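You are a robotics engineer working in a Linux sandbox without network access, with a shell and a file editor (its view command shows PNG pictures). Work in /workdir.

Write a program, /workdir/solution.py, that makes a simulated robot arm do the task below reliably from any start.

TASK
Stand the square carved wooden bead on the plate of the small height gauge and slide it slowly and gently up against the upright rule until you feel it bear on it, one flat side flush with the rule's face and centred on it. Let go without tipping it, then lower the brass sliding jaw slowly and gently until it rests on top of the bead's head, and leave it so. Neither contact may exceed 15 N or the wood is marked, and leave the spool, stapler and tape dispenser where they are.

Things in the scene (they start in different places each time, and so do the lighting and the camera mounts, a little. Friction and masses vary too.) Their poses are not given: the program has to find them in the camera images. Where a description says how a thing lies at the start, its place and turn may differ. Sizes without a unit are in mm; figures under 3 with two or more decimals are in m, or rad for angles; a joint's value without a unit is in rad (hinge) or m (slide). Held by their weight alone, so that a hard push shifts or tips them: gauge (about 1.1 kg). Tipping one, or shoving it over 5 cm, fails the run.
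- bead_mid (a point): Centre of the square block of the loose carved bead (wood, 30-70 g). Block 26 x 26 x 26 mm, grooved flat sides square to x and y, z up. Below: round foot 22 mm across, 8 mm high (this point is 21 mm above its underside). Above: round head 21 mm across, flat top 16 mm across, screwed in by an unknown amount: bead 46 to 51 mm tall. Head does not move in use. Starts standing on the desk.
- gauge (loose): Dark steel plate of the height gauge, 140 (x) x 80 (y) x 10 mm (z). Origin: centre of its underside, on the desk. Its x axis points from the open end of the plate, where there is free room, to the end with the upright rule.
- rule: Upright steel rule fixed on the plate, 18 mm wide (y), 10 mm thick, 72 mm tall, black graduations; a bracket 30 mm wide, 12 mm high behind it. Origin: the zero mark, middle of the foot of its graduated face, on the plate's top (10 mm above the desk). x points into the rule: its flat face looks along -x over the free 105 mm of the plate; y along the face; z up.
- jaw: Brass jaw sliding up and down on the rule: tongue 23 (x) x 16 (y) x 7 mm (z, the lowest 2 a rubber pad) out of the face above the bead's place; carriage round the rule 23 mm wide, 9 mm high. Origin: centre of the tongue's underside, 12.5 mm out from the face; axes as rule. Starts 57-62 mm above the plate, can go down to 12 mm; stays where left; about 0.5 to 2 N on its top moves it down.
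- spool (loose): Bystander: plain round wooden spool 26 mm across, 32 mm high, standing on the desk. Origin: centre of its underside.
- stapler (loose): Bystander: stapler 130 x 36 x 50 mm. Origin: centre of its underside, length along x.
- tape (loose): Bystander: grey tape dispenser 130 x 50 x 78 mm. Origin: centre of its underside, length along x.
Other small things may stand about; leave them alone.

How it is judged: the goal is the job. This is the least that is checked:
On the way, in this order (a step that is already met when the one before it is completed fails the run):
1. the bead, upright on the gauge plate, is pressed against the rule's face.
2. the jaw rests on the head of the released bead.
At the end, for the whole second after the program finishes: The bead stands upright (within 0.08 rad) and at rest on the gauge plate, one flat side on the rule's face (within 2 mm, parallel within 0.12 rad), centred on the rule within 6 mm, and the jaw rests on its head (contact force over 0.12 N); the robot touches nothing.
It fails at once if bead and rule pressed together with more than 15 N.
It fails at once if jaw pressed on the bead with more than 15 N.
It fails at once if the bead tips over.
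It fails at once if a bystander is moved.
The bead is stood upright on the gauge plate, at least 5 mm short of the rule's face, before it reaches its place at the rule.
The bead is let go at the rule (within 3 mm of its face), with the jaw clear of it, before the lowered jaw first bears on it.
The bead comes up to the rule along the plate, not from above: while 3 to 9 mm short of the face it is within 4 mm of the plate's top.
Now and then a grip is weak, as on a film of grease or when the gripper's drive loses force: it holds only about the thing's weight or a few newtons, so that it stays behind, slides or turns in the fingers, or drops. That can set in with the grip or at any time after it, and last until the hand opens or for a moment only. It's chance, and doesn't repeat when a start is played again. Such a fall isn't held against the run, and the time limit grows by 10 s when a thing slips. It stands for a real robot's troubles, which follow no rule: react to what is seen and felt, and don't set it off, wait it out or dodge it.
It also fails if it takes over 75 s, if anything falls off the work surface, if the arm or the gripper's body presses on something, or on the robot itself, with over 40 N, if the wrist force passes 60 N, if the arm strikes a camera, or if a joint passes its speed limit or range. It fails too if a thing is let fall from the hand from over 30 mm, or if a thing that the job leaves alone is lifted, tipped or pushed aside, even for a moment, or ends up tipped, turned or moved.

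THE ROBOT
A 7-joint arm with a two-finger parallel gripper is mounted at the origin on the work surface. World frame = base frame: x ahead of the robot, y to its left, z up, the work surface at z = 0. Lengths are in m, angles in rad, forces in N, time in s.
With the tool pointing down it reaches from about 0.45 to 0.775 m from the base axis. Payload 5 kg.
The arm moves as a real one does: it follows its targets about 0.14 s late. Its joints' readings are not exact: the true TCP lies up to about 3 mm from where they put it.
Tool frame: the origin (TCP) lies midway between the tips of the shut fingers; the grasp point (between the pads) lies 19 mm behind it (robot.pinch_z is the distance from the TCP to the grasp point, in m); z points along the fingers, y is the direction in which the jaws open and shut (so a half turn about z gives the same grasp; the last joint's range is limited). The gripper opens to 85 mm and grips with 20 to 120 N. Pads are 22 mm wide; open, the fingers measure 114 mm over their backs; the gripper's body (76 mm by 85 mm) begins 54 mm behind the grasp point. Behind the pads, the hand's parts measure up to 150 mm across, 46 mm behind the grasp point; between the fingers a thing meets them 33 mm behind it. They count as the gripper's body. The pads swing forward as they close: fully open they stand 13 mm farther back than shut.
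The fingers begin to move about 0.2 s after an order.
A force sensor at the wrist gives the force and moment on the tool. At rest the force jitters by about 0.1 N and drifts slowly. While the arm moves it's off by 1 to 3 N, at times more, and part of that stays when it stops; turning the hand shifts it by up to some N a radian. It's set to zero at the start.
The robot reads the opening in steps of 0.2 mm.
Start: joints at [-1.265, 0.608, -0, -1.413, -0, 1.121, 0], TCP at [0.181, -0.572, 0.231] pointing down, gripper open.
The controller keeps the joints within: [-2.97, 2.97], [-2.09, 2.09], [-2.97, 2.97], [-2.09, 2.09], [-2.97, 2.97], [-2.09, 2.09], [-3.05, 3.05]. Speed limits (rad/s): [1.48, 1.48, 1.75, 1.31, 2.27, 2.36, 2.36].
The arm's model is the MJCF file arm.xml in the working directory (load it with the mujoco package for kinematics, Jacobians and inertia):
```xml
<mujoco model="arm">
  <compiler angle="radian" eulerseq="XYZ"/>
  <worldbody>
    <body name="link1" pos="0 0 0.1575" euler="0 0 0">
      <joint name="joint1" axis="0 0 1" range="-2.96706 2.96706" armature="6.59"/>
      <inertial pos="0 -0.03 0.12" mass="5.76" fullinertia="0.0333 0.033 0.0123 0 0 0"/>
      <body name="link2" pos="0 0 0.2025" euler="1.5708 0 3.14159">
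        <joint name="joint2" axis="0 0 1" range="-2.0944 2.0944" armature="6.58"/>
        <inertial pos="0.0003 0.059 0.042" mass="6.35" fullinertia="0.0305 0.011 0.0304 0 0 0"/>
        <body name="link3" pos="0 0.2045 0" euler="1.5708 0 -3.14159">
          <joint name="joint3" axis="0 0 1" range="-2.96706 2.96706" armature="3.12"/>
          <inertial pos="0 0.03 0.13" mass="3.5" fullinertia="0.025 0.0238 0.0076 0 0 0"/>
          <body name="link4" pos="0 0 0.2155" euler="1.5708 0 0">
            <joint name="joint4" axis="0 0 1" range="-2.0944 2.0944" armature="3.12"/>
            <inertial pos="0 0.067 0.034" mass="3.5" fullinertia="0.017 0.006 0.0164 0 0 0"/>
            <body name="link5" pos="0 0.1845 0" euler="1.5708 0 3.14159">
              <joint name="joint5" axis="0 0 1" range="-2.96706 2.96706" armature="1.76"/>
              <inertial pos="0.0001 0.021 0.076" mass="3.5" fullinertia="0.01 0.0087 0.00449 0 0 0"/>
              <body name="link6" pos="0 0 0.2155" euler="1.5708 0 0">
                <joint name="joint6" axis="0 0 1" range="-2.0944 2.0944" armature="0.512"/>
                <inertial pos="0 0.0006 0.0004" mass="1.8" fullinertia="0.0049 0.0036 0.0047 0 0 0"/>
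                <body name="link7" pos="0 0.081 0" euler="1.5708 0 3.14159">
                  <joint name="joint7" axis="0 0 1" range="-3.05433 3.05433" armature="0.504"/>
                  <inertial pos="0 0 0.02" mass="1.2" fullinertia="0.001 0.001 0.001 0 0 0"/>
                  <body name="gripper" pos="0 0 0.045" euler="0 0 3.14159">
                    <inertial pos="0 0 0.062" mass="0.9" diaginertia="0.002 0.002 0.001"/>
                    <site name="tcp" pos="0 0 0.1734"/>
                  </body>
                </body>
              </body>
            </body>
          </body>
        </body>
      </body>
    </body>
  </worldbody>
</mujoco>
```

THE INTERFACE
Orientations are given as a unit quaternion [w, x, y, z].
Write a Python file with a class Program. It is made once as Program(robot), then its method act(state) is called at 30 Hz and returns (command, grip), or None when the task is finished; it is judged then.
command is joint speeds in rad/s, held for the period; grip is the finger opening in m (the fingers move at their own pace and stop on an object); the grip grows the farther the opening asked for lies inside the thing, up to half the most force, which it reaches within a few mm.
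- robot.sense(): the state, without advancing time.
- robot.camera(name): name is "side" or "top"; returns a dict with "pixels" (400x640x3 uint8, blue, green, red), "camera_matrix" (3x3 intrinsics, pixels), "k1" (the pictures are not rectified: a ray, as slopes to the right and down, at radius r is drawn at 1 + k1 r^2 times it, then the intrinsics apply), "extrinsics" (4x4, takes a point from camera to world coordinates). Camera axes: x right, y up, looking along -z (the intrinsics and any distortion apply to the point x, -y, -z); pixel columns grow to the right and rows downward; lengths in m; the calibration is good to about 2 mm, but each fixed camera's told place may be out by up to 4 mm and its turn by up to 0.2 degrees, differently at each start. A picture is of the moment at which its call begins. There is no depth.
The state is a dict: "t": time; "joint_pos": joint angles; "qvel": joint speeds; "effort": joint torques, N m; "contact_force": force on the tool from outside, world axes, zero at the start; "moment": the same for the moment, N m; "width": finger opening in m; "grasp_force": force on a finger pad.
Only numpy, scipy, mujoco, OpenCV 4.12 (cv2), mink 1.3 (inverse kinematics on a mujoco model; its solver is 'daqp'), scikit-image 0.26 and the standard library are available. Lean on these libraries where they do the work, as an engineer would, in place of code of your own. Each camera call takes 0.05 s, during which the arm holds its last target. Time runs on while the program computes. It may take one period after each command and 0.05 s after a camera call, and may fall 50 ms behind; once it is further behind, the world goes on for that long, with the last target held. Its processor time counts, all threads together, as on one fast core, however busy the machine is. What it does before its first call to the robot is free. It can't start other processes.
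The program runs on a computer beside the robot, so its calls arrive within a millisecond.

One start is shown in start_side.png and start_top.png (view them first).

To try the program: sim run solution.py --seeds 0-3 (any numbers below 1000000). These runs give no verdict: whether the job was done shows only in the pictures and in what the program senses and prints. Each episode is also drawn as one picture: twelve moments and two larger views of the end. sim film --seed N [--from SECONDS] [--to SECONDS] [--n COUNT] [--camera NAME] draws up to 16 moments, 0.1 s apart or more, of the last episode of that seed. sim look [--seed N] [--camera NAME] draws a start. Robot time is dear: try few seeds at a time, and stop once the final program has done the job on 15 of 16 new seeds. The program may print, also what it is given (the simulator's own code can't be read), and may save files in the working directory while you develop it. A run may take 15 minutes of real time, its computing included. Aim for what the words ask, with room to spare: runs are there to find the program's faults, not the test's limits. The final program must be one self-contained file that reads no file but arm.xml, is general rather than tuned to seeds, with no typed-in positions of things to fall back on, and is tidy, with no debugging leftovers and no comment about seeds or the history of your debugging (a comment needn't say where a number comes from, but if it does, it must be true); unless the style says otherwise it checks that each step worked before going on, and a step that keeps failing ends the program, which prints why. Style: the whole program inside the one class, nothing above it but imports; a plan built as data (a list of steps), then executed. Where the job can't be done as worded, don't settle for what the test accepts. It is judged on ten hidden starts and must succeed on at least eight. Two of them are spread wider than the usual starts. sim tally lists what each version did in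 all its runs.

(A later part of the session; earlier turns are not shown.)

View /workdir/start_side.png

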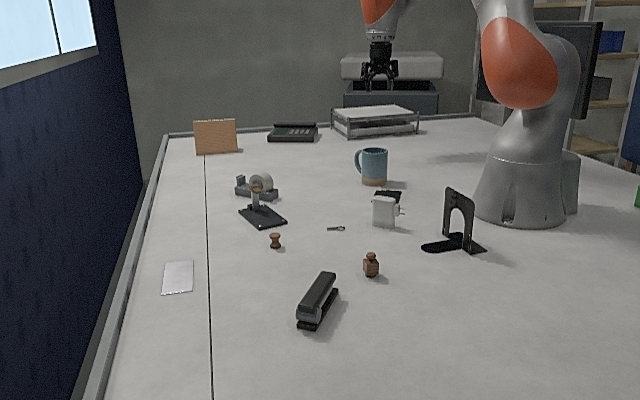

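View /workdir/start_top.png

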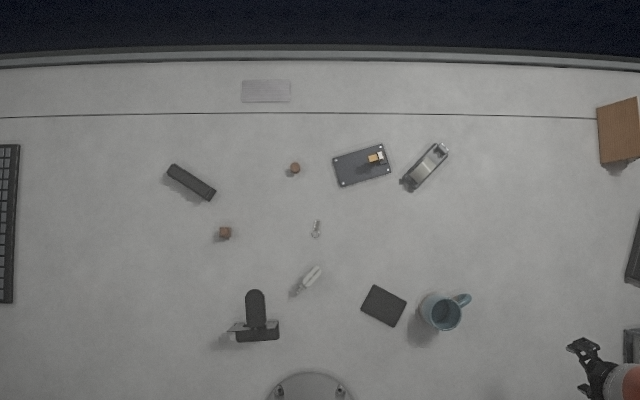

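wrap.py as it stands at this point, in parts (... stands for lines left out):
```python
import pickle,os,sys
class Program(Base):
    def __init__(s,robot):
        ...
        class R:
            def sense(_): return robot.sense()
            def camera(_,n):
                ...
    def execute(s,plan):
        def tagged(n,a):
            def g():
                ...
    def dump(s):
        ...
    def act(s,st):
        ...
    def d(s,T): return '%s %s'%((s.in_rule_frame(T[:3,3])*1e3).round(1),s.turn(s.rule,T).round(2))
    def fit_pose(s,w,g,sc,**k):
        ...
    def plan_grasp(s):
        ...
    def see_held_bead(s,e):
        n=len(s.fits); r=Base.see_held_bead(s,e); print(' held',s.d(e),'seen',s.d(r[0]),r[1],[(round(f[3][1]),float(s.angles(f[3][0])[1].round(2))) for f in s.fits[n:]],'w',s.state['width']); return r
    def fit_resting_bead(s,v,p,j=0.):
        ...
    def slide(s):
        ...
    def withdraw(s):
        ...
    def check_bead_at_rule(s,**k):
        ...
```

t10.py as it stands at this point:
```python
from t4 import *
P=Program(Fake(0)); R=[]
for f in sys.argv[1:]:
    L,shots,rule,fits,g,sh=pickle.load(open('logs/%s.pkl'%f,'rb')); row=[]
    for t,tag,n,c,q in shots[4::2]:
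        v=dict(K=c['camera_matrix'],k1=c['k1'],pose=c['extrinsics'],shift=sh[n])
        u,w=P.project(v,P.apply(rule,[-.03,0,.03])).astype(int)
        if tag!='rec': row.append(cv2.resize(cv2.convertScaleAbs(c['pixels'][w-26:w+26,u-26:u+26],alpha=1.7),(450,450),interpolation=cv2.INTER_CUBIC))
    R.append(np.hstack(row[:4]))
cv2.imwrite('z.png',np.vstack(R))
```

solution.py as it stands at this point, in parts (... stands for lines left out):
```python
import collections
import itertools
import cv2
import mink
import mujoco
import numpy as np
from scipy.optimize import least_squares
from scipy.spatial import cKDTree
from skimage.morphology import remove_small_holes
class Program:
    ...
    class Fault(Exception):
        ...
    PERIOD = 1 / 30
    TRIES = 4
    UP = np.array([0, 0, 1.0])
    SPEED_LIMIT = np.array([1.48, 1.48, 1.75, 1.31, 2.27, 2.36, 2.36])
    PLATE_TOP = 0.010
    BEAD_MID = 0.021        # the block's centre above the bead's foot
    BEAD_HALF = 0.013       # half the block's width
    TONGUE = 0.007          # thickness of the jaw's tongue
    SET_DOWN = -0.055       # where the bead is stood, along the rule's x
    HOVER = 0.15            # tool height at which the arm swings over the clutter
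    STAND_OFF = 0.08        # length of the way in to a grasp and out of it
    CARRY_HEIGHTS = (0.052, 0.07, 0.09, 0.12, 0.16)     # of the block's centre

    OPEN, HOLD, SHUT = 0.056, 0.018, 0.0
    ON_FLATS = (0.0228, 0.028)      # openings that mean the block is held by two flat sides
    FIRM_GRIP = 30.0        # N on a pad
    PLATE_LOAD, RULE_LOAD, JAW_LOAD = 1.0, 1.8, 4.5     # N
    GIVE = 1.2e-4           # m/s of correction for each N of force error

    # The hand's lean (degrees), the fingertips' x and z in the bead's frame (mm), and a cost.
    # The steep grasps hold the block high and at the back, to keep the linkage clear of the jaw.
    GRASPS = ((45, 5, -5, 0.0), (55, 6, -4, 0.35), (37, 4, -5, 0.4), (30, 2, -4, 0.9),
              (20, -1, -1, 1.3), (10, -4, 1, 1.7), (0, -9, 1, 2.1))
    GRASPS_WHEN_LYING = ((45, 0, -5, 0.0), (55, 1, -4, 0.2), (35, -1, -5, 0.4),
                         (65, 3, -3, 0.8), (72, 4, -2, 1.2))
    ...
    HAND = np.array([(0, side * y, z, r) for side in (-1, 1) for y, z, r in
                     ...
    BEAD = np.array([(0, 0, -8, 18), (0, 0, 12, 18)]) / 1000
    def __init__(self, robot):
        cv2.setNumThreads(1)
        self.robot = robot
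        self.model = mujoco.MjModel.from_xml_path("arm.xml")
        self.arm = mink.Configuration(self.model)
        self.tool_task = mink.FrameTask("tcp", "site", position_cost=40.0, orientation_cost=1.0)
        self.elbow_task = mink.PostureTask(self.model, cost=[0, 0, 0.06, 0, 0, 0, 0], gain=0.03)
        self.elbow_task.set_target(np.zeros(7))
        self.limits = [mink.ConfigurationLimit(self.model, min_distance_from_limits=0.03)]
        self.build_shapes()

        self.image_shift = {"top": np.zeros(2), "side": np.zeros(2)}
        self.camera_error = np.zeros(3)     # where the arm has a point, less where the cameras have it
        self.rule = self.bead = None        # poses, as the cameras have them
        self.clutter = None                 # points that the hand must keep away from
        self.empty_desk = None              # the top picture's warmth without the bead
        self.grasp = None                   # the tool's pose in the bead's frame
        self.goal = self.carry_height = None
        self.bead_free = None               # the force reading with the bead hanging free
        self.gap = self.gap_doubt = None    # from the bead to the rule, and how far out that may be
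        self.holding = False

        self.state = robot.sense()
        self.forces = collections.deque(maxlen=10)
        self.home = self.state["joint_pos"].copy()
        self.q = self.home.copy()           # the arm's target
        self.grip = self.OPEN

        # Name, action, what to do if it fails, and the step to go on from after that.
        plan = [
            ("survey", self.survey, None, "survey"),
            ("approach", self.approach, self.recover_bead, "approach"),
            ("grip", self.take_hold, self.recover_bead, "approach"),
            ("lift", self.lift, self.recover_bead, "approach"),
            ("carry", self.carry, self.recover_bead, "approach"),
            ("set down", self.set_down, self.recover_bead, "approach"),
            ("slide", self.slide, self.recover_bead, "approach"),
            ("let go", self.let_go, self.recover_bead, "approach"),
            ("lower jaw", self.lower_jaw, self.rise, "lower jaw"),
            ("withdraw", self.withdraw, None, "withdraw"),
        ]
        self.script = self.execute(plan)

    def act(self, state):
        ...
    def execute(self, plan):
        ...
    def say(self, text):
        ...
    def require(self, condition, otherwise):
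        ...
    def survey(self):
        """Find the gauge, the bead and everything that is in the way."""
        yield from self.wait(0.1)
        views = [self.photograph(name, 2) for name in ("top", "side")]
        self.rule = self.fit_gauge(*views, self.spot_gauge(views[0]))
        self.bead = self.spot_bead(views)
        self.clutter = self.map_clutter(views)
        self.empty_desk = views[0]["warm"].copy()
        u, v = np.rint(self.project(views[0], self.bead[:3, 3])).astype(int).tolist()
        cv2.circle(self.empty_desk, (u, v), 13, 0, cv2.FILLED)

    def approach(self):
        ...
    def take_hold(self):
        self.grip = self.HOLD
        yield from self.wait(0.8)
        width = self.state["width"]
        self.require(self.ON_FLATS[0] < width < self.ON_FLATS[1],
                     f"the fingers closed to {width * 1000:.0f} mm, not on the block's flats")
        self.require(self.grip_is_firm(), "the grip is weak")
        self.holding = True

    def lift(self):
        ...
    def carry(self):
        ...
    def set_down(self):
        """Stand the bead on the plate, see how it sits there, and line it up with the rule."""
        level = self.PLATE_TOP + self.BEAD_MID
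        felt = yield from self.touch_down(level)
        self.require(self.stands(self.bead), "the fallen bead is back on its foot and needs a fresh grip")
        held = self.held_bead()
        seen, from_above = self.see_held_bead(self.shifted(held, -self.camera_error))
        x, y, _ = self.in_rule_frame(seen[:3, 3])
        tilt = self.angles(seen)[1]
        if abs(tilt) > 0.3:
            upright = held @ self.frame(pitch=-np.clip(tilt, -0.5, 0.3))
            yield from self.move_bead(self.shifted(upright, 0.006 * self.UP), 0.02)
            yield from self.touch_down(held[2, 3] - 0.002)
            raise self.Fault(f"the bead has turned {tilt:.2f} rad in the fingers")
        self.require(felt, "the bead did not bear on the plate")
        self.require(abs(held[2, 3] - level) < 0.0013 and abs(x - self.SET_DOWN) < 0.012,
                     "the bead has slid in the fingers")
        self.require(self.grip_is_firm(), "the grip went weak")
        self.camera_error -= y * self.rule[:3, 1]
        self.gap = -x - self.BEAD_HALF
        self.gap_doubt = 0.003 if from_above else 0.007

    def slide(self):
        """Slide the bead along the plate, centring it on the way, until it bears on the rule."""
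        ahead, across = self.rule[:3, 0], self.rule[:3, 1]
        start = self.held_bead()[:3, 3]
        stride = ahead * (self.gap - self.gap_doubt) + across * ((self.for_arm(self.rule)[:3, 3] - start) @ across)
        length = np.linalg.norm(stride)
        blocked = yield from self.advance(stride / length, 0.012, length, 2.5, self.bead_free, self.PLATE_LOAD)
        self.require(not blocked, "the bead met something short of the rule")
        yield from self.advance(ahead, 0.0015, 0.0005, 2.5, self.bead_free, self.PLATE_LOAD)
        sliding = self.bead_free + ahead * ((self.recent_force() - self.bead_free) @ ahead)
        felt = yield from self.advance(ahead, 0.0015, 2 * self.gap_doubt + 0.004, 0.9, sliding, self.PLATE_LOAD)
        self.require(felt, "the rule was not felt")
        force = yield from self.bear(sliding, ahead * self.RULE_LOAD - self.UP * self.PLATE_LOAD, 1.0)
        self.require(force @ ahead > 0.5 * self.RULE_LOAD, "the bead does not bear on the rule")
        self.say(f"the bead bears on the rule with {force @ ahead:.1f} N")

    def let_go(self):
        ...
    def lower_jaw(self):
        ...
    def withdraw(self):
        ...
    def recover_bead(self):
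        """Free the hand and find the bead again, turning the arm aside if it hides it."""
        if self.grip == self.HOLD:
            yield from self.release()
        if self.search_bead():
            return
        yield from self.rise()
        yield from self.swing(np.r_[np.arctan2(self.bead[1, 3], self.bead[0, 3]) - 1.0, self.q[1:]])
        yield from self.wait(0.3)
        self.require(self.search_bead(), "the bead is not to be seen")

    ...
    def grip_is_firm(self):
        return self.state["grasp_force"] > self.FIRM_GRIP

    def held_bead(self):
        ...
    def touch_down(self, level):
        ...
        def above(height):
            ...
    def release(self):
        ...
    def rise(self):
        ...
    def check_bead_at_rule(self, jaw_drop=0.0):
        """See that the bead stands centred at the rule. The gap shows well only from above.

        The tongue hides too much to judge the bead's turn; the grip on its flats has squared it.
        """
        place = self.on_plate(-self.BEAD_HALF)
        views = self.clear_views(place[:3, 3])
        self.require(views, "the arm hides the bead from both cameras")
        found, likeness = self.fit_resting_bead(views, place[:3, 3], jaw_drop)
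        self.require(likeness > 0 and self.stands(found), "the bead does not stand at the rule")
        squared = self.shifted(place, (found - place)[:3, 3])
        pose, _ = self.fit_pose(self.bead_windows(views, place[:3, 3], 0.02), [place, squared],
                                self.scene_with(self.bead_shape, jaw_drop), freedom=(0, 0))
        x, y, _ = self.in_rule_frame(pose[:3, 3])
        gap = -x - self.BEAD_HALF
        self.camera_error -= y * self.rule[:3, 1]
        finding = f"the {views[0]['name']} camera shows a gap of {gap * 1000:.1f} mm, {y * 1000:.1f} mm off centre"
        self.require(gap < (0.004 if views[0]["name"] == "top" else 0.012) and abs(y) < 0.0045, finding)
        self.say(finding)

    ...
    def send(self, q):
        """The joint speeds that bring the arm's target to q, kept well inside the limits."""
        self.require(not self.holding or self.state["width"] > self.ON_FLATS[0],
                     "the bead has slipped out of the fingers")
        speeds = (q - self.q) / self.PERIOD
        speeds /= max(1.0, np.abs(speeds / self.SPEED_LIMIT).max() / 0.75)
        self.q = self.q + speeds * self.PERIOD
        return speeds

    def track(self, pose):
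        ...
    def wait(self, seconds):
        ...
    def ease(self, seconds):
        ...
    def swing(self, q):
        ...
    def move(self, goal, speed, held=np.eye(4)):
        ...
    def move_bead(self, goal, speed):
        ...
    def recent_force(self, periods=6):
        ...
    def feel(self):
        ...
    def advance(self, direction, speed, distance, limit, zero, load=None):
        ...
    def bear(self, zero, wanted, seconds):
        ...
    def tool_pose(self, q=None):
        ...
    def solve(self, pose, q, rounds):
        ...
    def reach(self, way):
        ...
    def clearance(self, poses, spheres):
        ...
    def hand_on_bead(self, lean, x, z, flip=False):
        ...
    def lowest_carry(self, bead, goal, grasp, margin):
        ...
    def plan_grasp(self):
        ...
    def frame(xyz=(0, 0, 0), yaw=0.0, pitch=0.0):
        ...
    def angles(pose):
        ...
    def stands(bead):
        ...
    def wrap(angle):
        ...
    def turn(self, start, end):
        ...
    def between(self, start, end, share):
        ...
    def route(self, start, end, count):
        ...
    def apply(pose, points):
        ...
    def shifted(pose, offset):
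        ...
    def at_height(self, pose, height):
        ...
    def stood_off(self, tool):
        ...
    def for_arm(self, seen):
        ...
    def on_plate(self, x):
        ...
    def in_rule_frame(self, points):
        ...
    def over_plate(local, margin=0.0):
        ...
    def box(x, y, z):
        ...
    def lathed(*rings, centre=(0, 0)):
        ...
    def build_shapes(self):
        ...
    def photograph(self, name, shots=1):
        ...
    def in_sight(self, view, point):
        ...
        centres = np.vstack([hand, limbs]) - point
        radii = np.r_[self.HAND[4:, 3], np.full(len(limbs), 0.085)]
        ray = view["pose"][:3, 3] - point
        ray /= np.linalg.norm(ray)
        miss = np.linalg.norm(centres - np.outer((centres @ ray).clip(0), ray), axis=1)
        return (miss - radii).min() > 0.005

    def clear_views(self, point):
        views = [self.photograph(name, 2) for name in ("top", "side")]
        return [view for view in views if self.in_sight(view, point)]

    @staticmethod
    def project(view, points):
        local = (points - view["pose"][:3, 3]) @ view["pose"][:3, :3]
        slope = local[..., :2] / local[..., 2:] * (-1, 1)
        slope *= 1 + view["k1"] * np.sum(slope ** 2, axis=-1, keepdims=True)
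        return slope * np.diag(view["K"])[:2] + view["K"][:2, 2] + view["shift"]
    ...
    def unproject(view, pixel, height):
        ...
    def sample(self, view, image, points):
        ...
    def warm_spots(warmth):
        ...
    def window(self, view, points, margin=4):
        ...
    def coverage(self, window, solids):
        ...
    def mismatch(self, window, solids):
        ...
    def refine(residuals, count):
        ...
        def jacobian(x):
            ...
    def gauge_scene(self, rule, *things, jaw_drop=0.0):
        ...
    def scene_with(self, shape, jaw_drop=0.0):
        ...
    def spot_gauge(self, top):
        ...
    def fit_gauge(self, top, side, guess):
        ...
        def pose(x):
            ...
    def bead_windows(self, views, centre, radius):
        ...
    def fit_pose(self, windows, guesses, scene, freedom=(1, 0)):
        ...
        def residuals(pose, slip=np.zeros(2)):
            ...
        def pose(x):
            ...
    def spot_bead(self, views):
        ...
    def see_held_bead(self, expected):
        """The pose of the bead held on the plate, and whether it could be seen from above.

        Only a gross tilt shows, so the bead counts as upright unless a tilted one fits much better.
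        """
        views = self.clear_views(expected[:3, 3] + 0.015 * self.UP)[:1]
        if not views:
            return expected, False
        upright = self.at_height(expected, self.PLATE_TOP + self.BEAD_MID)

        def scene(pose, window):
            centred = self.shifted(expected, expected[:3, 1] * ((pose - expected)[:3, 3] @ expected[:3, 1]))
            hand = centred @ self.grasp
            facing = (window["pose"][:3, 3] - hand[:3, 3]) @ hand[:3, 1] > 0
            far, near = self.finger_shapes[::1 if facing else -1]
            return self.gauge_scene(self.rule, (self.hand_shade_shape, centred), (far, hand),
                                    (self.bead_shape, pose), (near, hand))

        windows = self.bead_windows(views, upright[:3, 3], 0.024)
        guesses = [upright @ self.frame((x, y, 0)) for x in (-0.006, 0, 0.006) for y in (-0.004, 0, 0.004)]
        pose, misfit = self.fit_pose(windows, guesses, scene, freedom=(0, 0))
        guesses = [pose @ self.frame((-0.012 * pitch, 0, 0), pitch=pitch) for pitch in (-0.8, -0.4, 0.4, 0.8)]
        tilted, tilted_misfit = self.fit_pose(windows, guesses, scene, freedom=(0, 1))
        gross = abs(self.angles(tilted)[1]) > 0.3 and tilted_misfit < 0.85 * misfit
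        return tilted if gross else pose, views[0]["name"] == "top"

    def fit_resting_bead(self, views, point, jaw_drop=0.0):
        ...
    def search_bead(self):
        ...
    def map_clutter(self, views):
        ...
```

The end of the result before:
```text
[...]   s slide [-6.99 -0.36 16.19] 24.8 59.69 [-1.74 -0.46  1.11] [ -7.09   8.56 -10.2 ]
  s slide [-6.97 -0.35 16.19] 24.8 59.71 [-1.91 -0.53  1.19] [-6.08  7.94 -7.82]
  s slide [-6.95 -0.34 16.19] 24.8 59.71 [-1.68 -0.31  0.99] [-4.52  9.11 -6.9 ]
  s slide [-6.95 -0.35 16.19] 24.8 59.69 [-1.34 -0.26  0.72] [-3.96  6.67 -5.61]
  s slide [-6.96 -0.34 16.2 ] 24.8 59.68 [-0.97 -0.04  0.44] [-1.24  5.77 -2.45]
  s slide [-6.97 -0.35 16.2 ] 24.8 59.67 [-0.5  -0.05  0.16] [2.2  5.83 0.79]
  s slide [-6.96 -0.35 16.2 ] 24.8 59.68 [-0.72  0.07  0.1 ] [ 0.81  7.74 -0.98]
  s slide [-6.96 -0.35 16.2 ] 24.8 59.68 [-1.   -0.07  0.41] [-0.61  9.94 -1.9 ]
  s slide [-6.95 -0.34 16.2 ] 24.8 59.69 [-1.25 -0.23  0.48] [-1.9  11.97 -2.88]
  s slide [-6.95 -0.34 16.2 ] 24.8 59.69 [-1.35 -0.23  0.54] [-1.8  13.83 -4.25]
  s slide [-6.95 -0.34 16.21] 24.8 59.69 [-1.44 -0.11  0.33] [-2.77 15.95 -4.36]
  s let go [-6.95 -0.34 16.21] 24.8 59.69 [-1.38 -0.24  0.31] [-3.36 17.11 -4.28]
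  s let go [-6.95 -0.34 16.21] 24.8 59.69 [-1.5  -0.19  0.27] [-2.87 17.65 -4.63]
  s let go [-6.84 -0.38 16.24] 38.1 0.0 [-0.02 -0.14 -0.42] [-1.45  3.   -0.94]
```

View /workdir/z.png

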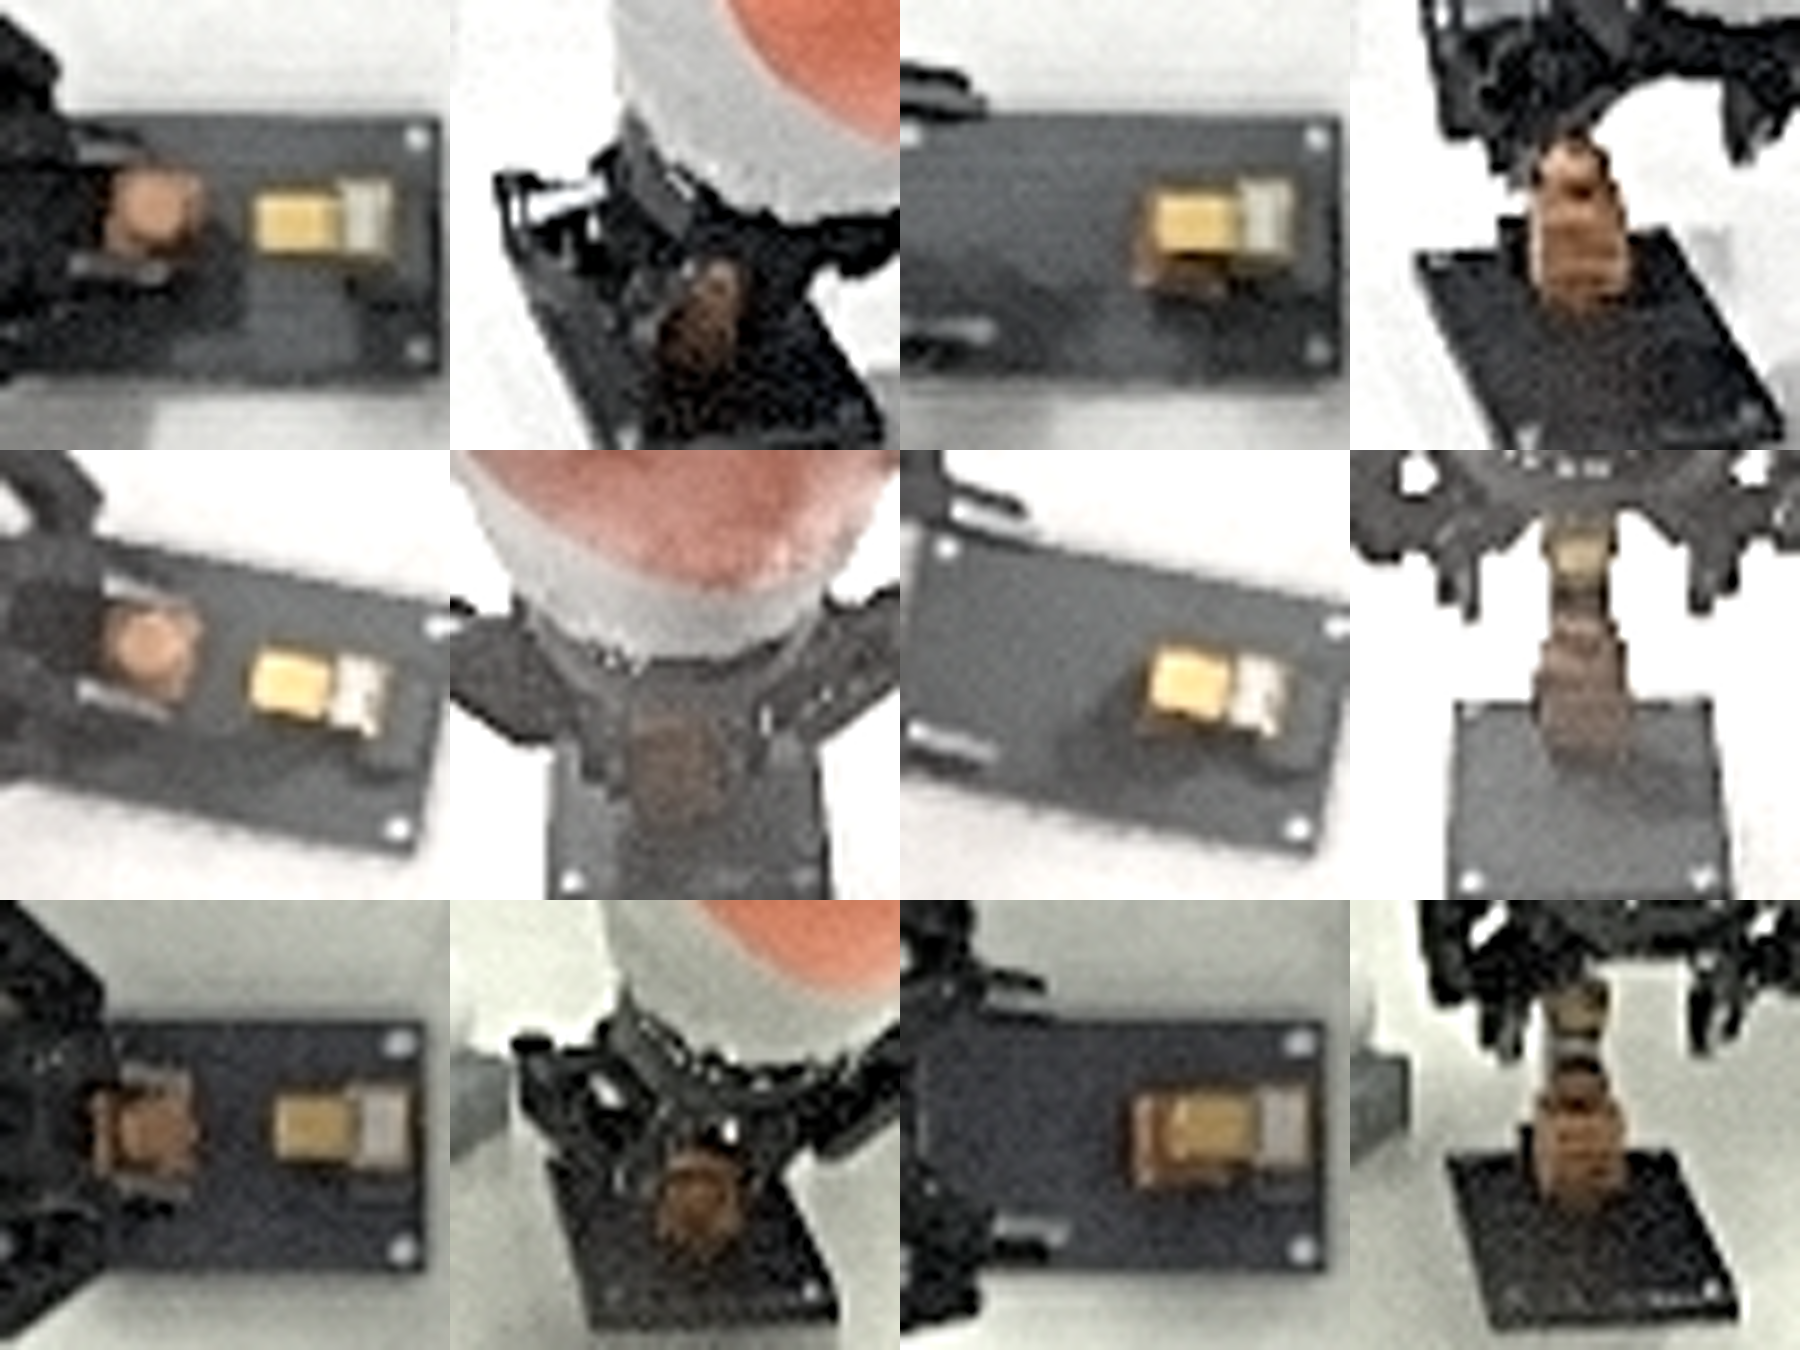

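```bash
cd /workdir; python3 - <<'E'
s=open('solution.py').read()
def R(a,b):
    global s
    assert a in s,a
    s=s.replace(a,b)
R('''        self.grip = self.HOLD
        yield from self.wait(0.8)
        width = self.state["width"]
        self.require(self.ON_FLATS[0] < width < self.ON_FLATS[1],
                     f"the fingers closed to {width * 1000:.0f} mm, not on the block's flats")
''','''        """Close slowly, pausing just short of a grip: a bead that is caught rocking is held askew."""
        for opening, seconds in ((self.SNUG, 0.8), (self.HOLD, 0.3)):
            for self.grip in np.linspace(self.grip, opening, round(seconds / self.PERIOD)):
                yield self.send(self.q)
            yield from self.wait(0.45)
        self.require(self.grip_is_on_flats(),
                     f"the fingers closed to {self.state['width'] * 1000:.0f} mm, not on the block's flats")
''')
R("OPEN, HOLD, SHUT = 0.056, 0.018, 0.0","OPEN, SNUG, HOLD, SHUT = 0.056, 0.027, 0.018, 0.0")
R('''    ON_FLATS = (0.0228, 0.028)      # openings that mean the block is held by two flat sides
    FIRM_GRIP = 30.0        # N on a pad
''','')
R('''        self.require(not self.holding or self.state["width"] > self.ON_FLATS[0],
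                     "the bead has slipped out of the fingers")''','''        self.require(not self.holding or self.grip_is_on_flats(), "the bead has slipped out of the fingers")''')
R('''        return self.state["grasp_force"] > self.FIRM_GRIP
''','''        return self.state["grasp_force"] > 30

    def grip_is_on_flats(self):
        return 0.0228 < self.state["width"] < 0.028
''')
R('''        seen, from_above = self.see_held_bead(self.shifted(held, -self.camera_error))
''','''        seen = self.see_held_bead(self.shifted(held, -self.camera_error))
''')
R('''        self.gap_doubt = 0.003 if from_above else 0.007
''','')
R('''        self.gap = self.gap_doubt = None    # from the bead to the rule, and how far out that may be''','''        self.gap = None                     # from the bead, once set down, to the rule''')
R("(self.gap - self.gap_doubt)","(self.gap - 0.0035)")
R("2 * self.gap_doubt + 0.004","0.010")
R('''        """The pose of the bead held on the plate, and whether it could be seen from above.
''','''        """The pose of the bead held on the plate, from above.
''')
R('''        views = self.clear_views(expected[:3, 3] + 0.015 * self.UP)[:1]
        if not views:
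            return expected, False
''','''        top = self.photograph("top", 2)
        if not self.in_sight(top, expected[:3, 3] + 0.015 * self.UP):
            seen_on_plate = self.over_plate(self.in_rule_frame(self.bead[:3, 3]))
            self.require(seen_on_plate, "the arm hides the bead, so it must be let go and looked at")
            return expected
''')
R("self.bead_windows(views, upright[:3, 3], 0.024)","self.bead_windows([top], upright[:3, 3], 0.024)")
R('''return tilted if gross else pose, views[0]["name"] == "top"''','''return tilted if gross else pose''')
R('''        if self.grip == self.HOLD:
            yield from self.release()
        if self.search_bead():
            return
        yield from self.rise()
        yield from self.swing(np.r_[np.arctan2(self.bead[1, 3], self.bead[0, 3]) - 1.0, self.q[1:]])
        yield from self.wait(0.3)
        self.require(self.search_bead(), "the bead is not to be seen")
''','''        centred = self.holding and self.grip_is_on_flats()
        if self.grip != self.OPEN:
            yield from self.release()
        let_go_at = self.bead
        if not self.search_bead():
            yield from self.rise()
            yield from self.swing(np.r_[np.arctan2(self.bead[1, 3], self.bead[0, 3]) - 0.9, self.q[1:]])
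            yield from self.wait(0.3)
            self.require(self.search_bead(), "the bead is not to be seen")
        # A bead that was stood down from between the pads shows the cameras' error across them.
        offset, across = (let_go_at - self.bead)[:3, 3], let_go_at[:3, 1]
        if centred and self.stands(self.bead) and np.linalg.norm(offset) < 0.015:
            self.camera_error += across * (offset @ across)
''')
R('''        self.camera_error -= y * self.rule[:3, 1]
        finding = f"the {views[0]['name']} camera shows a gap of {gap * 1000:.1f} mm, {y * 1000:.1f} mm off centre"
        self.require(gap < (0.004 if views[0]["name"] == "top" else 0.012) and abs(y) < 0.0045, finding)
''','''        camera = views[0]["name"]
        most_gap, most_aside = (0.004, 0.0045) if camera == "top" else (0.012, 0.006)
        finding = f"the {camera} camera shows a gap of {gap * 1000:.1f} mm, {y * 1000:.1f} mm off centre"
        self.require(gap < most_gap and abs(y) < most_aside, finding)
''')
R('''    def clear_views(self, point):
        views = [self.photograph(name, 2) for name in ("top", "side")]
        return [view for view in views if self.in_sight(view, point)]

''','')
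R('''        views = self.clear_views(place[:3, 3])
''','''        views = [self.photograph(name, 2) for name in ("top", "side")]
        views = [view for view in views if self.in_sight(view, place[:3, 3])]
''')
R('''            for self.grip in np.linspace(self.grip, opening, round(seconds / self.PERIOD)):
                yield''','''            for width in np.linspace(self.grip, opening, round(seconds / self.PERIOD)):
                self.grip = float(width)
                yield''')
open('solution.py','w').write(s)
s=open('wrap.py').read()
R("s.d(r[0]),r[1],[(round(f[3][1]),float","s.d(r),[(round(f[3][1]),float")
open('wrap.py','w').write(s)
E
cat solution.py wrap.py probe.py > dev.py; sim run dev.py --seeds 105,106,100,107;  cat solution.py wrap.py > dev.py; sim run dev.py --seeds 103
```

```text
seed 105: ran (50.97 s, 2.27 s of it while the program computed)
  peaks (forces smoothed over 0.04 s; joint_speed as a share of its limit): {'wrist_N': 5.89, 'joint_speed': 0.69}
  printed:
     plan t0.1 lean 45 h 0.052 [-185.3  -51.5   11. ] [-0.28  0.  ] rule [ 0.533 -0.067] -1.56
      9.0 s  grip: the grip is weak
     rest rec ['top', 'side'] [-178.6  -48.6   11. ] [2.91 0.  ] 3834 [1753, 2113, 2064, 6984]
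     plan t10.9 lean 45 h 0.052 [-178.6  -48.6   11. ] [-0.23  0.  ] rule [ 0.533 -0.067] -1.56
     held [-55.    0.   21.1] [-0.  0.] seen [-54.8   7.   21. ] [-0.  0.] [(749, 0.0), (739, 0.07)] w 0.02461
     30.7 s  the bead bears on the rule with 1.3 N
     slid 41.5 of 41.8
     rest let go ['top', 'side'] [-14.   -0.7  21. ] [1.61 0.  ] 639 [1478, 1780, 1731, 2647]
     32.6 s  the top camera shows a gap of 1.5 mm, -0.9 mm off centre
       square [-14.5  -0.9  21. ] [0. 0.]
    probe [(-25.7, 0.01), (-25.65, 0.06), (-25.61, 0.06), (-25.56, 0.06), (-25.51, 0.06), (-25.46, 0.06), (-25.41, 0.06), (-25.36, 0.14), (-25.32, 0.43), (-25.31, 0.63), (-25.29, 0.84), (-25.29, 0.84)]
     49.7 s  done
    log 532_67
     peak slide 2.1 peak lower jaw 0.5
seed 106: ran (41.14 s, 1.07 s of it while the program computed)
  peaks (forces smoothed over 0.04 s; joint_speed as a share of its limit): {'wrist_N': 4.76, 'joint_speed': 0.69}
  printed:
     plan t0.1 lean 45 h 0.070 [-372.6   98.1   11. ] [0.35 0.  ] rule [ 0.511 -0.258] -1.61
     held [-55.    0.   21.3] [-0.  0.] seen [-53.6   0.3  21. ] [-0.  0.] [(491, 0.0), (469, 0.15)] w 0.025466
     26.6 s  the bead bears on the rule with 1.4 N
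     slid 41.5 of 40.6
     rest let go ['top', 'side'] [-15.6   0.3  21. ] [1.66 0.  ] 1044 [871, 1034, 1024, 2394]
     28.5 s  the top camera shows a gap of 2.0 mm, 0.7 mm off centre
       square [-15.    0.7  21. ] [0. 0.]
    probe [(-35.6, 0.0), (-35.4, 0.04), (-35.21, 0.04), (-35.01, 0.05), (-34.81, 0.05), (-34.61, 0.05), (-34.41, 0.05), (-34.21, 0.05), (-34.01, 0.06), (-33.81, 0.06), (-33.63, 0.41), (-33.58, 0.83)]
     39.8 s  done
    log 510_258
     peak slide 2.1 peak lower jaw 0.8
seed 100: ran (39.58 s, 1.41 s of it while the program computed)
  peaks (forces smoothed over 0.04 s; joint_speed as a share of its limit): {'wrist_N': 3.26, 'joint_speed': 0.68}
  printed:
     plan t0.1 lean 45 h 0.052 [-357.6 -246.2   11. ] [0.66 0.  ] rule [ 0.595 -0.265] -2.07
     held [-55.    0.   21.2] [-0.  0.] seen [-53.3   2.2  21. ] [-0.  0.] [(196, 0.0), (199, 0.3)] w 0.025038
     27.1 s  the bead bears on the rule with 1.4 N
     slid 42.0 of 40.3
     rest let go ['top', 'side'] [-14.6  -0.7  21. ] [-3.11  0.  ] 569 [725, 872, 878, 1618]
     29.0 s  the top camera shows a gap of 1.6 mm, -0.5 mm off centre
       square [-14.6  -0.5  21. ] [0. 0.]
    probe [(-37.2, 0.05), (-37.15, 0.05), (-37.11, 0.05), (-37.06, 0.13), (-37.02, 0.39), (-37.0, 0.57), (-36.98, 0.76), (-36.98, 0.76)]
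     38.3 s  done
    log 595_264
     peak slide 2.0 peak lower jaw 0.3
seed 107: ran (38.5 s, 1.37 s of it while the program computed)
  peaks (forces smoothed over 0.04 s; joint_speed as a share of its limit): {'wrist_N': 3.13, 'joint_speed': 0.68}
  printed:
     plan t0.1 lean 45 h 0.052 [-279.2   87.9   11. ] [-0.28  0.  ] rule [ 0.593 -0.27 ] -1.31
     held [-55.   0.  21.] [-0.  0.] seen [-53.6   0.2  21. ] [-0.  0.] [(455, 0.0), (452, 0.1)] w 0.025038
     25.4 s  the bead bears on the rule with 1.4 N
     slid 42.0 of 40.6
     rest let go ['top', 'side'] [-13.2   0.5  21. ] [1.5 0. ] 1300 [1034, 1213, 1214, 2918]
     27.3 s  the top camera shows a gap of 0.1 mm, 0.4 mm off centre
       square [-13.1   0.4  21. ] [0. 0.]
    probe [(-36.25, 0.01), (-36.2, 0.06), (-36.16, 0.05), (-36.11, 0.05), (-36.05, 0.05), (-36.01, 0.06), (-35.97, 0.32), (-35.94, 0.51), (-35.91, 0.72), (-35.91, 0.72)]
     37.2 s  done
    log 593_269
     peak slide 1.9 peak lower jaw 0.3
seed 100 drawn, picture: /workdir/pics/film_50_100.png
seed 105 drawn, picture: /workdir/pics/film_50_105.png
seed 106 drawn, picture: /workdir/pics/film_50_106.png
seed 107 drawn, picture: /workdir/pics/film_50_107.png
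4 run
seed 103: ran (68.43 s, 2.56 s of it while the program computed)
  peaks (forces smoothed over 0.04 s; joint_speed as a share of its limit): {'wrist_N': 16.33, 'joint_speed': 0.68}
  printed:
     plan t0.1 lean 0 h 0.052 [-163.5  126.6   11. ] [0.62 0.  ] rule [ 0.427 -0.169] -1.17
      7.8 s  grip: the grip is weak
     rest rec ['top', 'side'] [-166.4  132.7   11. ] [2.21 0.  ] 3634 [732, 1092, 1096, 5458]
     plan t12.6 lean 0 h 0.052 [-166.4  132.7   11. ] [0.64 0.  ] rule [ 0.427 -0.169] -1.17
     28.2 s  set down: the arm hides the bead, so it must be let go and looked at
     rest rec ['top', 'side'] [-59.4   3.7  21. ] [1.48 0.  ] 2495 [721, 992, 1008, 4020]
     plan t33.1 lean 0 h 0.033 [-59.4   3.7  21. ] [-0.09  0.  ] rule [ 0.427 -0.169] -1.17
     held [-55.    0.   21.3] [0.   0.01] seen [-55.    0.   21.3] [0.   0.01] [] w 0.023754
     49.2 s  the bead bears on the rule with 1.5 N
     slid 40.6 of 42.0
     rest let go ['side'] [-20.4   5.9  21. ] [1.36 0.  ] 972 [534, 733, 737, 1883]
     51.1 s  the side camera shows a gap of 6.6 mm, 5.5 mm off centre
       square [-19.6   5.5  21. ] [0. 0.]
     65.2 s  the jaw bears on the bead with 4.5 N, 46.5 mm above the plate
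     jaw z 53.5
     rest withdraw ['side'] [-16.3   2.5  21. ] [1.28 0.  ] 765 [644, 780, 785, 1760]
     66.8 s  the side camera shows a gap of 5.3 mm, 4.7 mm off centre
       square [-18.3   4.7  21. ] [0. 0.]
     66.8 s  done
    log 426_169
     peak slide 2.0 peak lower jaw 5.1
seed 103 drawn, picture: /workdir/pics/film_51_103.png
1 run
```

```bash
cd /workdir; python3 - <<'E'
import pickle,numpy as np
np.set_printoptions(precision=2,suppress=True,linewidth=160)
for f in ('510_258','595_264','426_169'):
    L,shots,rule,fits,g,sh=pickle.load(open('logs/%s.pkl'%f,'rb')); R=rule[:3,:3]
    print(f)
    l=[x for x in L if x[0]=='grip'][-61:]; f0=l[4][1]['contact_force']
    for x in l[24:44:2]+l[44:54]: print('  g',round(x[1]['width']*1e3,1),round(x[1]['grasp_force'],2),(x[1]['contact_force']-f0)@R)
    i=[k for k,x in enumerate(L) if x[0]=='slide'][-1]; f0=np.mean([x[1]['contact_force'] for x in L[i-50:i-38]],0); m0=np.mean([x[1]['moment'] for x in L[i-50:i-38]],0)
    for x in L[i-35:i-26:2]+L[i:i+1]+L[i+6:i+12]: print('  s',x[0],(x[3]-rule[:3,3])@R*1e3,round(x[1]['width']*1e3,1),round(x[1]['grasp_force'],2),(x[1]['contact_force']-f0)@R,(x[1]['moment']-m0)@R*100)
    print([(x[0],round(x[1]['width']*1e3,1),round(x[1]['grasp_force'],1)) for x in L[::25] if x[0] in('lift','carry','set down','slide')])
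E
sed -i 's/shots\[4::2\]/shots[4::2][-5:]/; s/if tag!=.rec.: row/row/; s/row\[:4\]/(row*2)[:5]/; s/450,450/380,380/' t10.py; python3 t10.py 510_258 595_264 426_169
```

View /workdir/z.png

```text
510_258
  g 34.7 0.0 [-0.25  0.11  0.03]
  g 32.1 0.0 [-0.08  0.24  0.1 ]
  g 29.7 0.0 [-0.14  0.25 -0.06]
  g 27.4 10.78 [-0.45  0.03  2.22]
  g 27.2 11.81 [-0.18 -0.03  1.46]
  g 27.2 11.81 [-0.29 -0.11  1.63]
  g 27.2 11.81 [-0.38 -0.1   1.45]
  g 27.2 11.81 [-0.25 -0.19  1.43]
  g 27.2 11.81 [-0.35 -0.19  1.53]
  g 27.2 11.81 [-0.4  -0.14  1.58]
  g 27.2 11.81 [-0.39 -0.11  1.51]
  g 27.2 11.81 [-0.19 -0.17  1.38]
  g 26.5 27.69 [-0.67 -0.26  3.01]
  g 25.9 47.89 [-0.83 -0.37  4.26]
  g 25.5 58.39 [-0.49 -0.18  4.44]
  g 25.5 58.39 [-0.58 -0.38  4.46]
  g 25.5 58.39 [-0.44 -0.39  4.45]
  g 25.5 58.39 [-0.44 -0.29  4.43]
  g 25.5 58.39 [-0.4  -0.47  4.36]
  g 25.5 58.39 [-0.51 -0.41  4.4 ]
  s slide [-8.84 -0.33 16.36] 25.5 58.69 [ 0.13 -0.02 -0.17] [-0.35  0.56  0.57]
  s slide [-8.74 -0.33 16.36] 25.5 58.69 [ 0.03 -0.05  0.03] [0.16 1.42 0.92]
  s slide [-8.66 -0.32 16.36] 25.5 58.72 [-0.66 -0.01  0.26] [-1.34  5.72 -1.95]
  s slide [-8.61 -0.3  16.36] 25.5 58.84 [-2.   -0.51  1.32] [-7.92 12.02 -9.41]
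  s slide [-8.59 -0.3  16.36] 25.5 58.83 [-1.28 -0.37  0.7 ] [-3.86  8.3  -5.44]
  s slide [-8.59 -0.3  16.37] 25.5 58.77 [-1.57 -0.3   0.26] [-3.64 16.63 -4.38]
  s let go [-8.59 -0.3  16.37] 25.5 58.77 [-1.38 -0.32  0.26] [-3.63 18.45 -4.81]
  s let go [-8.59 -0.29 16.37] 25.5 58.77 [-1.49 -0.25  0.32] [-3.23 17.54 -4.7 ]
  s let go [-8.57 -0.31 16.36] 29.1 0.0 [ 0.03  0.14 -0.65] [-0.55  6.29 -0.16]
  s let go [-8.52 -0.33 16.38] 33.8 0.0 [ 0.2  -0.05 -0.41] [ 0.04  5.51 -0.69]
  s let go [-8.5  -0.33 16.39] 38.7 0.0 [ 0.2   0.06 -0.61] [-1.88  6.75  0.16]
  s let go [-8.5  -0.33 16.39] 43.7 0.0 [ 0.24 -0.04 -0.63] [0.15 6.03 0.33]
[('lift', 25.5, 58.6), ('lift', 25.5, 58.6), ('carry', 25.5, 58.6), ('carry', 25.5, 58.6), ('carry', 25.5, 58.6), ('set down', 25.5, 58.6), ('set down', 25.5, 58.6), ('set down', 25.5, 58.6), ('set down', 25.5, 58.6), ('set down', 25.5, 58.6), ('set down', 25.5, 58.6), ('set down', 25.5, 58.6), ('set down', 25.5, 58.7), ('slide', 25.5, 58.7), ('slide', 25.5, 58.7), ('slide', 25.5, 58.7), ('slide', 25.5, 58.7), ('slide', 25.5, 58.7), ('slide', 25.5, 58.7), ('slide', 25.5, 58.7), ('slide', 25.5, 58.8)]
595_264
  g 34.7 0.0 [0.13 0.09 0.06]
  g 32.1 0.0 [ 0.06  0.22 -0.12]
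  g 29.7 0.0 [ 0.1   0.2  -0.01]
  g 27.2 0.04 [0.28 0.16 0.05]
  g 27.0 0.04 [0.03 0.2  0.12]
  g 27.0 0.04 [0.18 0.15 0.08]
  g 27.0 0.04 [ 0.23  0.22 -0.04]
  g 27.0 0.04 [0.04 0.24 0.05]
  g 27.0 0.04 [0.18 0.17 0.05]
  g 27.0 0.04 [0.2  0.28 0.03]
  g 27.0 0.04 [0.05 0.19 0.01]
  g 27.0 0.04 [ 0.02  0.32 -0.07]
  g 25.9 1.41 [-0.02  0.19  0.52]
  g 25.5 32.2 [-0.04  0.03  1.56]
  g 25.0 58.74 [-0.11 -0.24  2.75]
  g 25.0 58.73 [-0.01 -0.31  3.17]
  g 25.0 58.72 [-0.14 -0.29  2.97]
  g 25.0 58.71 [-0.2  -0.29  3.09]
  g 25.0 58.71 [-0.06 -0.47  3.02]
  g 25.0 58.71 [ 0.02 -0.31  2.93]
  s slide [-8.28 -2.18 16.27] 25.0 58.95 [0.04 0.15 0.07] [ 0.37 -0.16 -0.2 ]
  s slide [-8.17 -2.18 16.27] 25.0 58.95 [-0.09  0.12 -0.04] [0.97 0.87 0.36]
  s slide [-8.08 -2.17 16.27] 25.0 59.04 [-0.93 -0.15  0.3 ] [-3.35 10.56 -3.45]
  s slide [-8.06 -2.17 16.26] 25.0 59.11 [-1.88 -0.37  0.87] [-5.81 17.37 -7.5 ]
  s slide [-8.07 -2.17 16.27] 25.0 59.07 [-1.38 -0.2   0.45] [-5.43 13.92 -5.41]
  s slide [-8.08 -2.17 16.27] 25.0 59.05 [-1.3  -0.14  0.07] [-2.64 17.09 -3.72]
  s let go [-8.08 -2.17 16.27] 25.0 59.05 [-1.24 -0.14  0.22] [-2.27 17.71 -3.51]
  s let go [-8.07 -2.17 16.27] 25.0 59.05 [-1.31 -0.14  0.16] [-2.3  17.25 -4.2 ]
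  s let go [-8.03 -2.18 16.26] 28.5 0.0 [ 0.15 -0.04 -0.88] [-2.27  5.76  0.5 ]
  s let go [-7.99 -2.19 16.26] 33.4 0.0 [ 0.05 -0.1  -0.61] [-1.4   6.03 -1.36]
  s let go [-7.97 -2.19 16.26] 38.3 0.0 [ 0.07 -0.08 -0.45] [-0.22  6.39 -0.87]
  s let go [-7.96 -2.2  16.26] 43.2 0.0 [ 0.22  0.05 -0.65] [-1.    6.36  0.15]
[('lift', 25.0, 58.8), ('carry', 25.0, 58.8), ('carry', 25.0, 58.8), ('carry', 25.0, 58.8), ('carry', 25.0, 58.8), ('set down', 25.0, 58.8), ('set down', 25.0, 58.8), ('set down', 25.0, 58.8), ('set down', 25.0, 58.8), ('set down', 25.0, 58.8), ('set down', 25.0, 58.8), ('set down', 25.0, 58.8), ('set down', 25.0, 58.9), ('slide', 25.0, 58.9), ('slide', 25.0, 58.9), ('slide', 25.0, 59.0), ('slide', 25.0, 58.9), ('slide', 25.0, 58.9), ('slide', 25.0, 58.9), ('slide', 25.0, 59.0), ('slide', 25.0, 59.0), ('slide', 25.0, 59.0)]
426_169
  g 34.7 0.0 [ 0.02 -0.08  0.08]
  g 32.1 0.0 [ 0.08 -0.04  0.13]
  g 29.7 0.0 [ 0.07  0.07 -0.05]
  g 27.2 0.02 [0.08 0.01 0.04]
  g 27.0 0.06 [ 0.02 -0.02  0.2 ]
  g 27.0 0.06 [ 0.08 -0.01  0.22]
  g 27.0 0.06 [-0.02 -0.1   0.25]
  g 27.0 0.06 [-0.04 -0.07  0.17]
  g 27.0 0.05 [ 0.   -0.11  0.15]
  g 27.0 0.06 [ 0.05 -0.05  0.14]
  g 27.0 0.06 [-0.08 -0.04  0.19]
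  g 27.0 0.06 [-0.01 -0.23  0.16]
  g 26.1 3.19 [-0.21 -0.22  1.8 ]
  g 25.3 20.55 [-1.44 -0.67  8.26]
  g 24.6 39.69 [-2.28 -1.18 12.24]
  g 23.8 58.01 [-3.07 -1.4  15.92]
  g 23.8 58.02 [-2.8  -1.34 15.21]
  g 23.8 58.03 [-2.76 -1.4  14.93]
  g 23.8 58.03 [-2.76 -1.5  15.09]
  g 23.8 58.03 [-2.87 -1.39 15.09]
  s slide [-23.68  -3.66  22.5 ] 23.8 58.9 [ 0.03 -0.02 -0.02] [-0.3  -0.24 -0.33]
  s slide [-23.58  -3.66  22.5 ] 23.8 58.9 [0.2  0.14 0.  ] [-0.29  0.82  0.6 ]
  s slide [-23.52  -3.67  22.5 ] 23.8 58.96 [-1.05  0.14  0.38] [ 4.59 20.44 -1.65]
  s slide [-23.48  -3.67  22.5 ] 23.8 59.04 [-1.86  0.37  0.74] [ 7.39 38.81 -1.13]
  s slide [-23.51  -3.65  22.49] 23.8 59.04 [-1.64  0.49  0.61] [ 8.75 35.7  -1.15]
  s slide [-23.53  -3.66  22.51] 23.8 58.96 [-1.45  0.5  -0.1 ] [ 9.73 32.72 -1.05]
  s let go [-23.53  -3.66  22.51] 23.8 58.96 [-1.41  0.53  0.03] [ 9.71 32.79 -2.61]
  s let go [-23.52  -3.67  22.51] 23.8 58.96 [-1.56  0.36 -0.2 ] [ 9.34 32.62 -0.81]
  s let go [-23.52  -3.69  22.5 ] 27.2 0.0 [ 0.32 -0.09 -0.38] [-2.   -4.33  0.52]
  s let go [-23.45  -3.67  22.51] 32.1 0.0 [-0.01  0.06 -0.45] [-1.14 -4.8  -0.43]
  s let go [-23.42  -3.67  22.52] 37.0 0.0 [ 0.15  0.08 -0.6 ] [-1.79 -4.82  0.15]
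  s let go [-23.4   -3.67  22.52] 41.9 0.0 [ 0.4  -0.1  -0.38] [-1.11 -3.69 -0.41]
[('lift', 24.0, 58.8), ('carry', 24.0, 58.8), ('carry', 24.0, 58.8), ('set down', 24.0, 58.8), ('set down', 24.0, 58.8), ('set down', 24.0, 58.8), ('set down', 24.0, 58.8), ('set down', 24.0, 58.8), ('set down', 24.0, 58.8), ('set down', 24.0, 58.8), ('set down', 24.0, 59.0), ('lift', 23.8, 58.8), ('carry', 23.8, 58.8), ('set down', 23.8, 58.8), ('set down', 23.8, 58.8), ('set down', 23.8, 58.9), ('slide', 23.8, 58.9), ('slide', 23.8, 58.9), ('slide', 23.8, 58.9), ('slide', 23.8, 58.9), ('slide', 23.8, 58.9), ('slide', 23.8, 59.0)]
```

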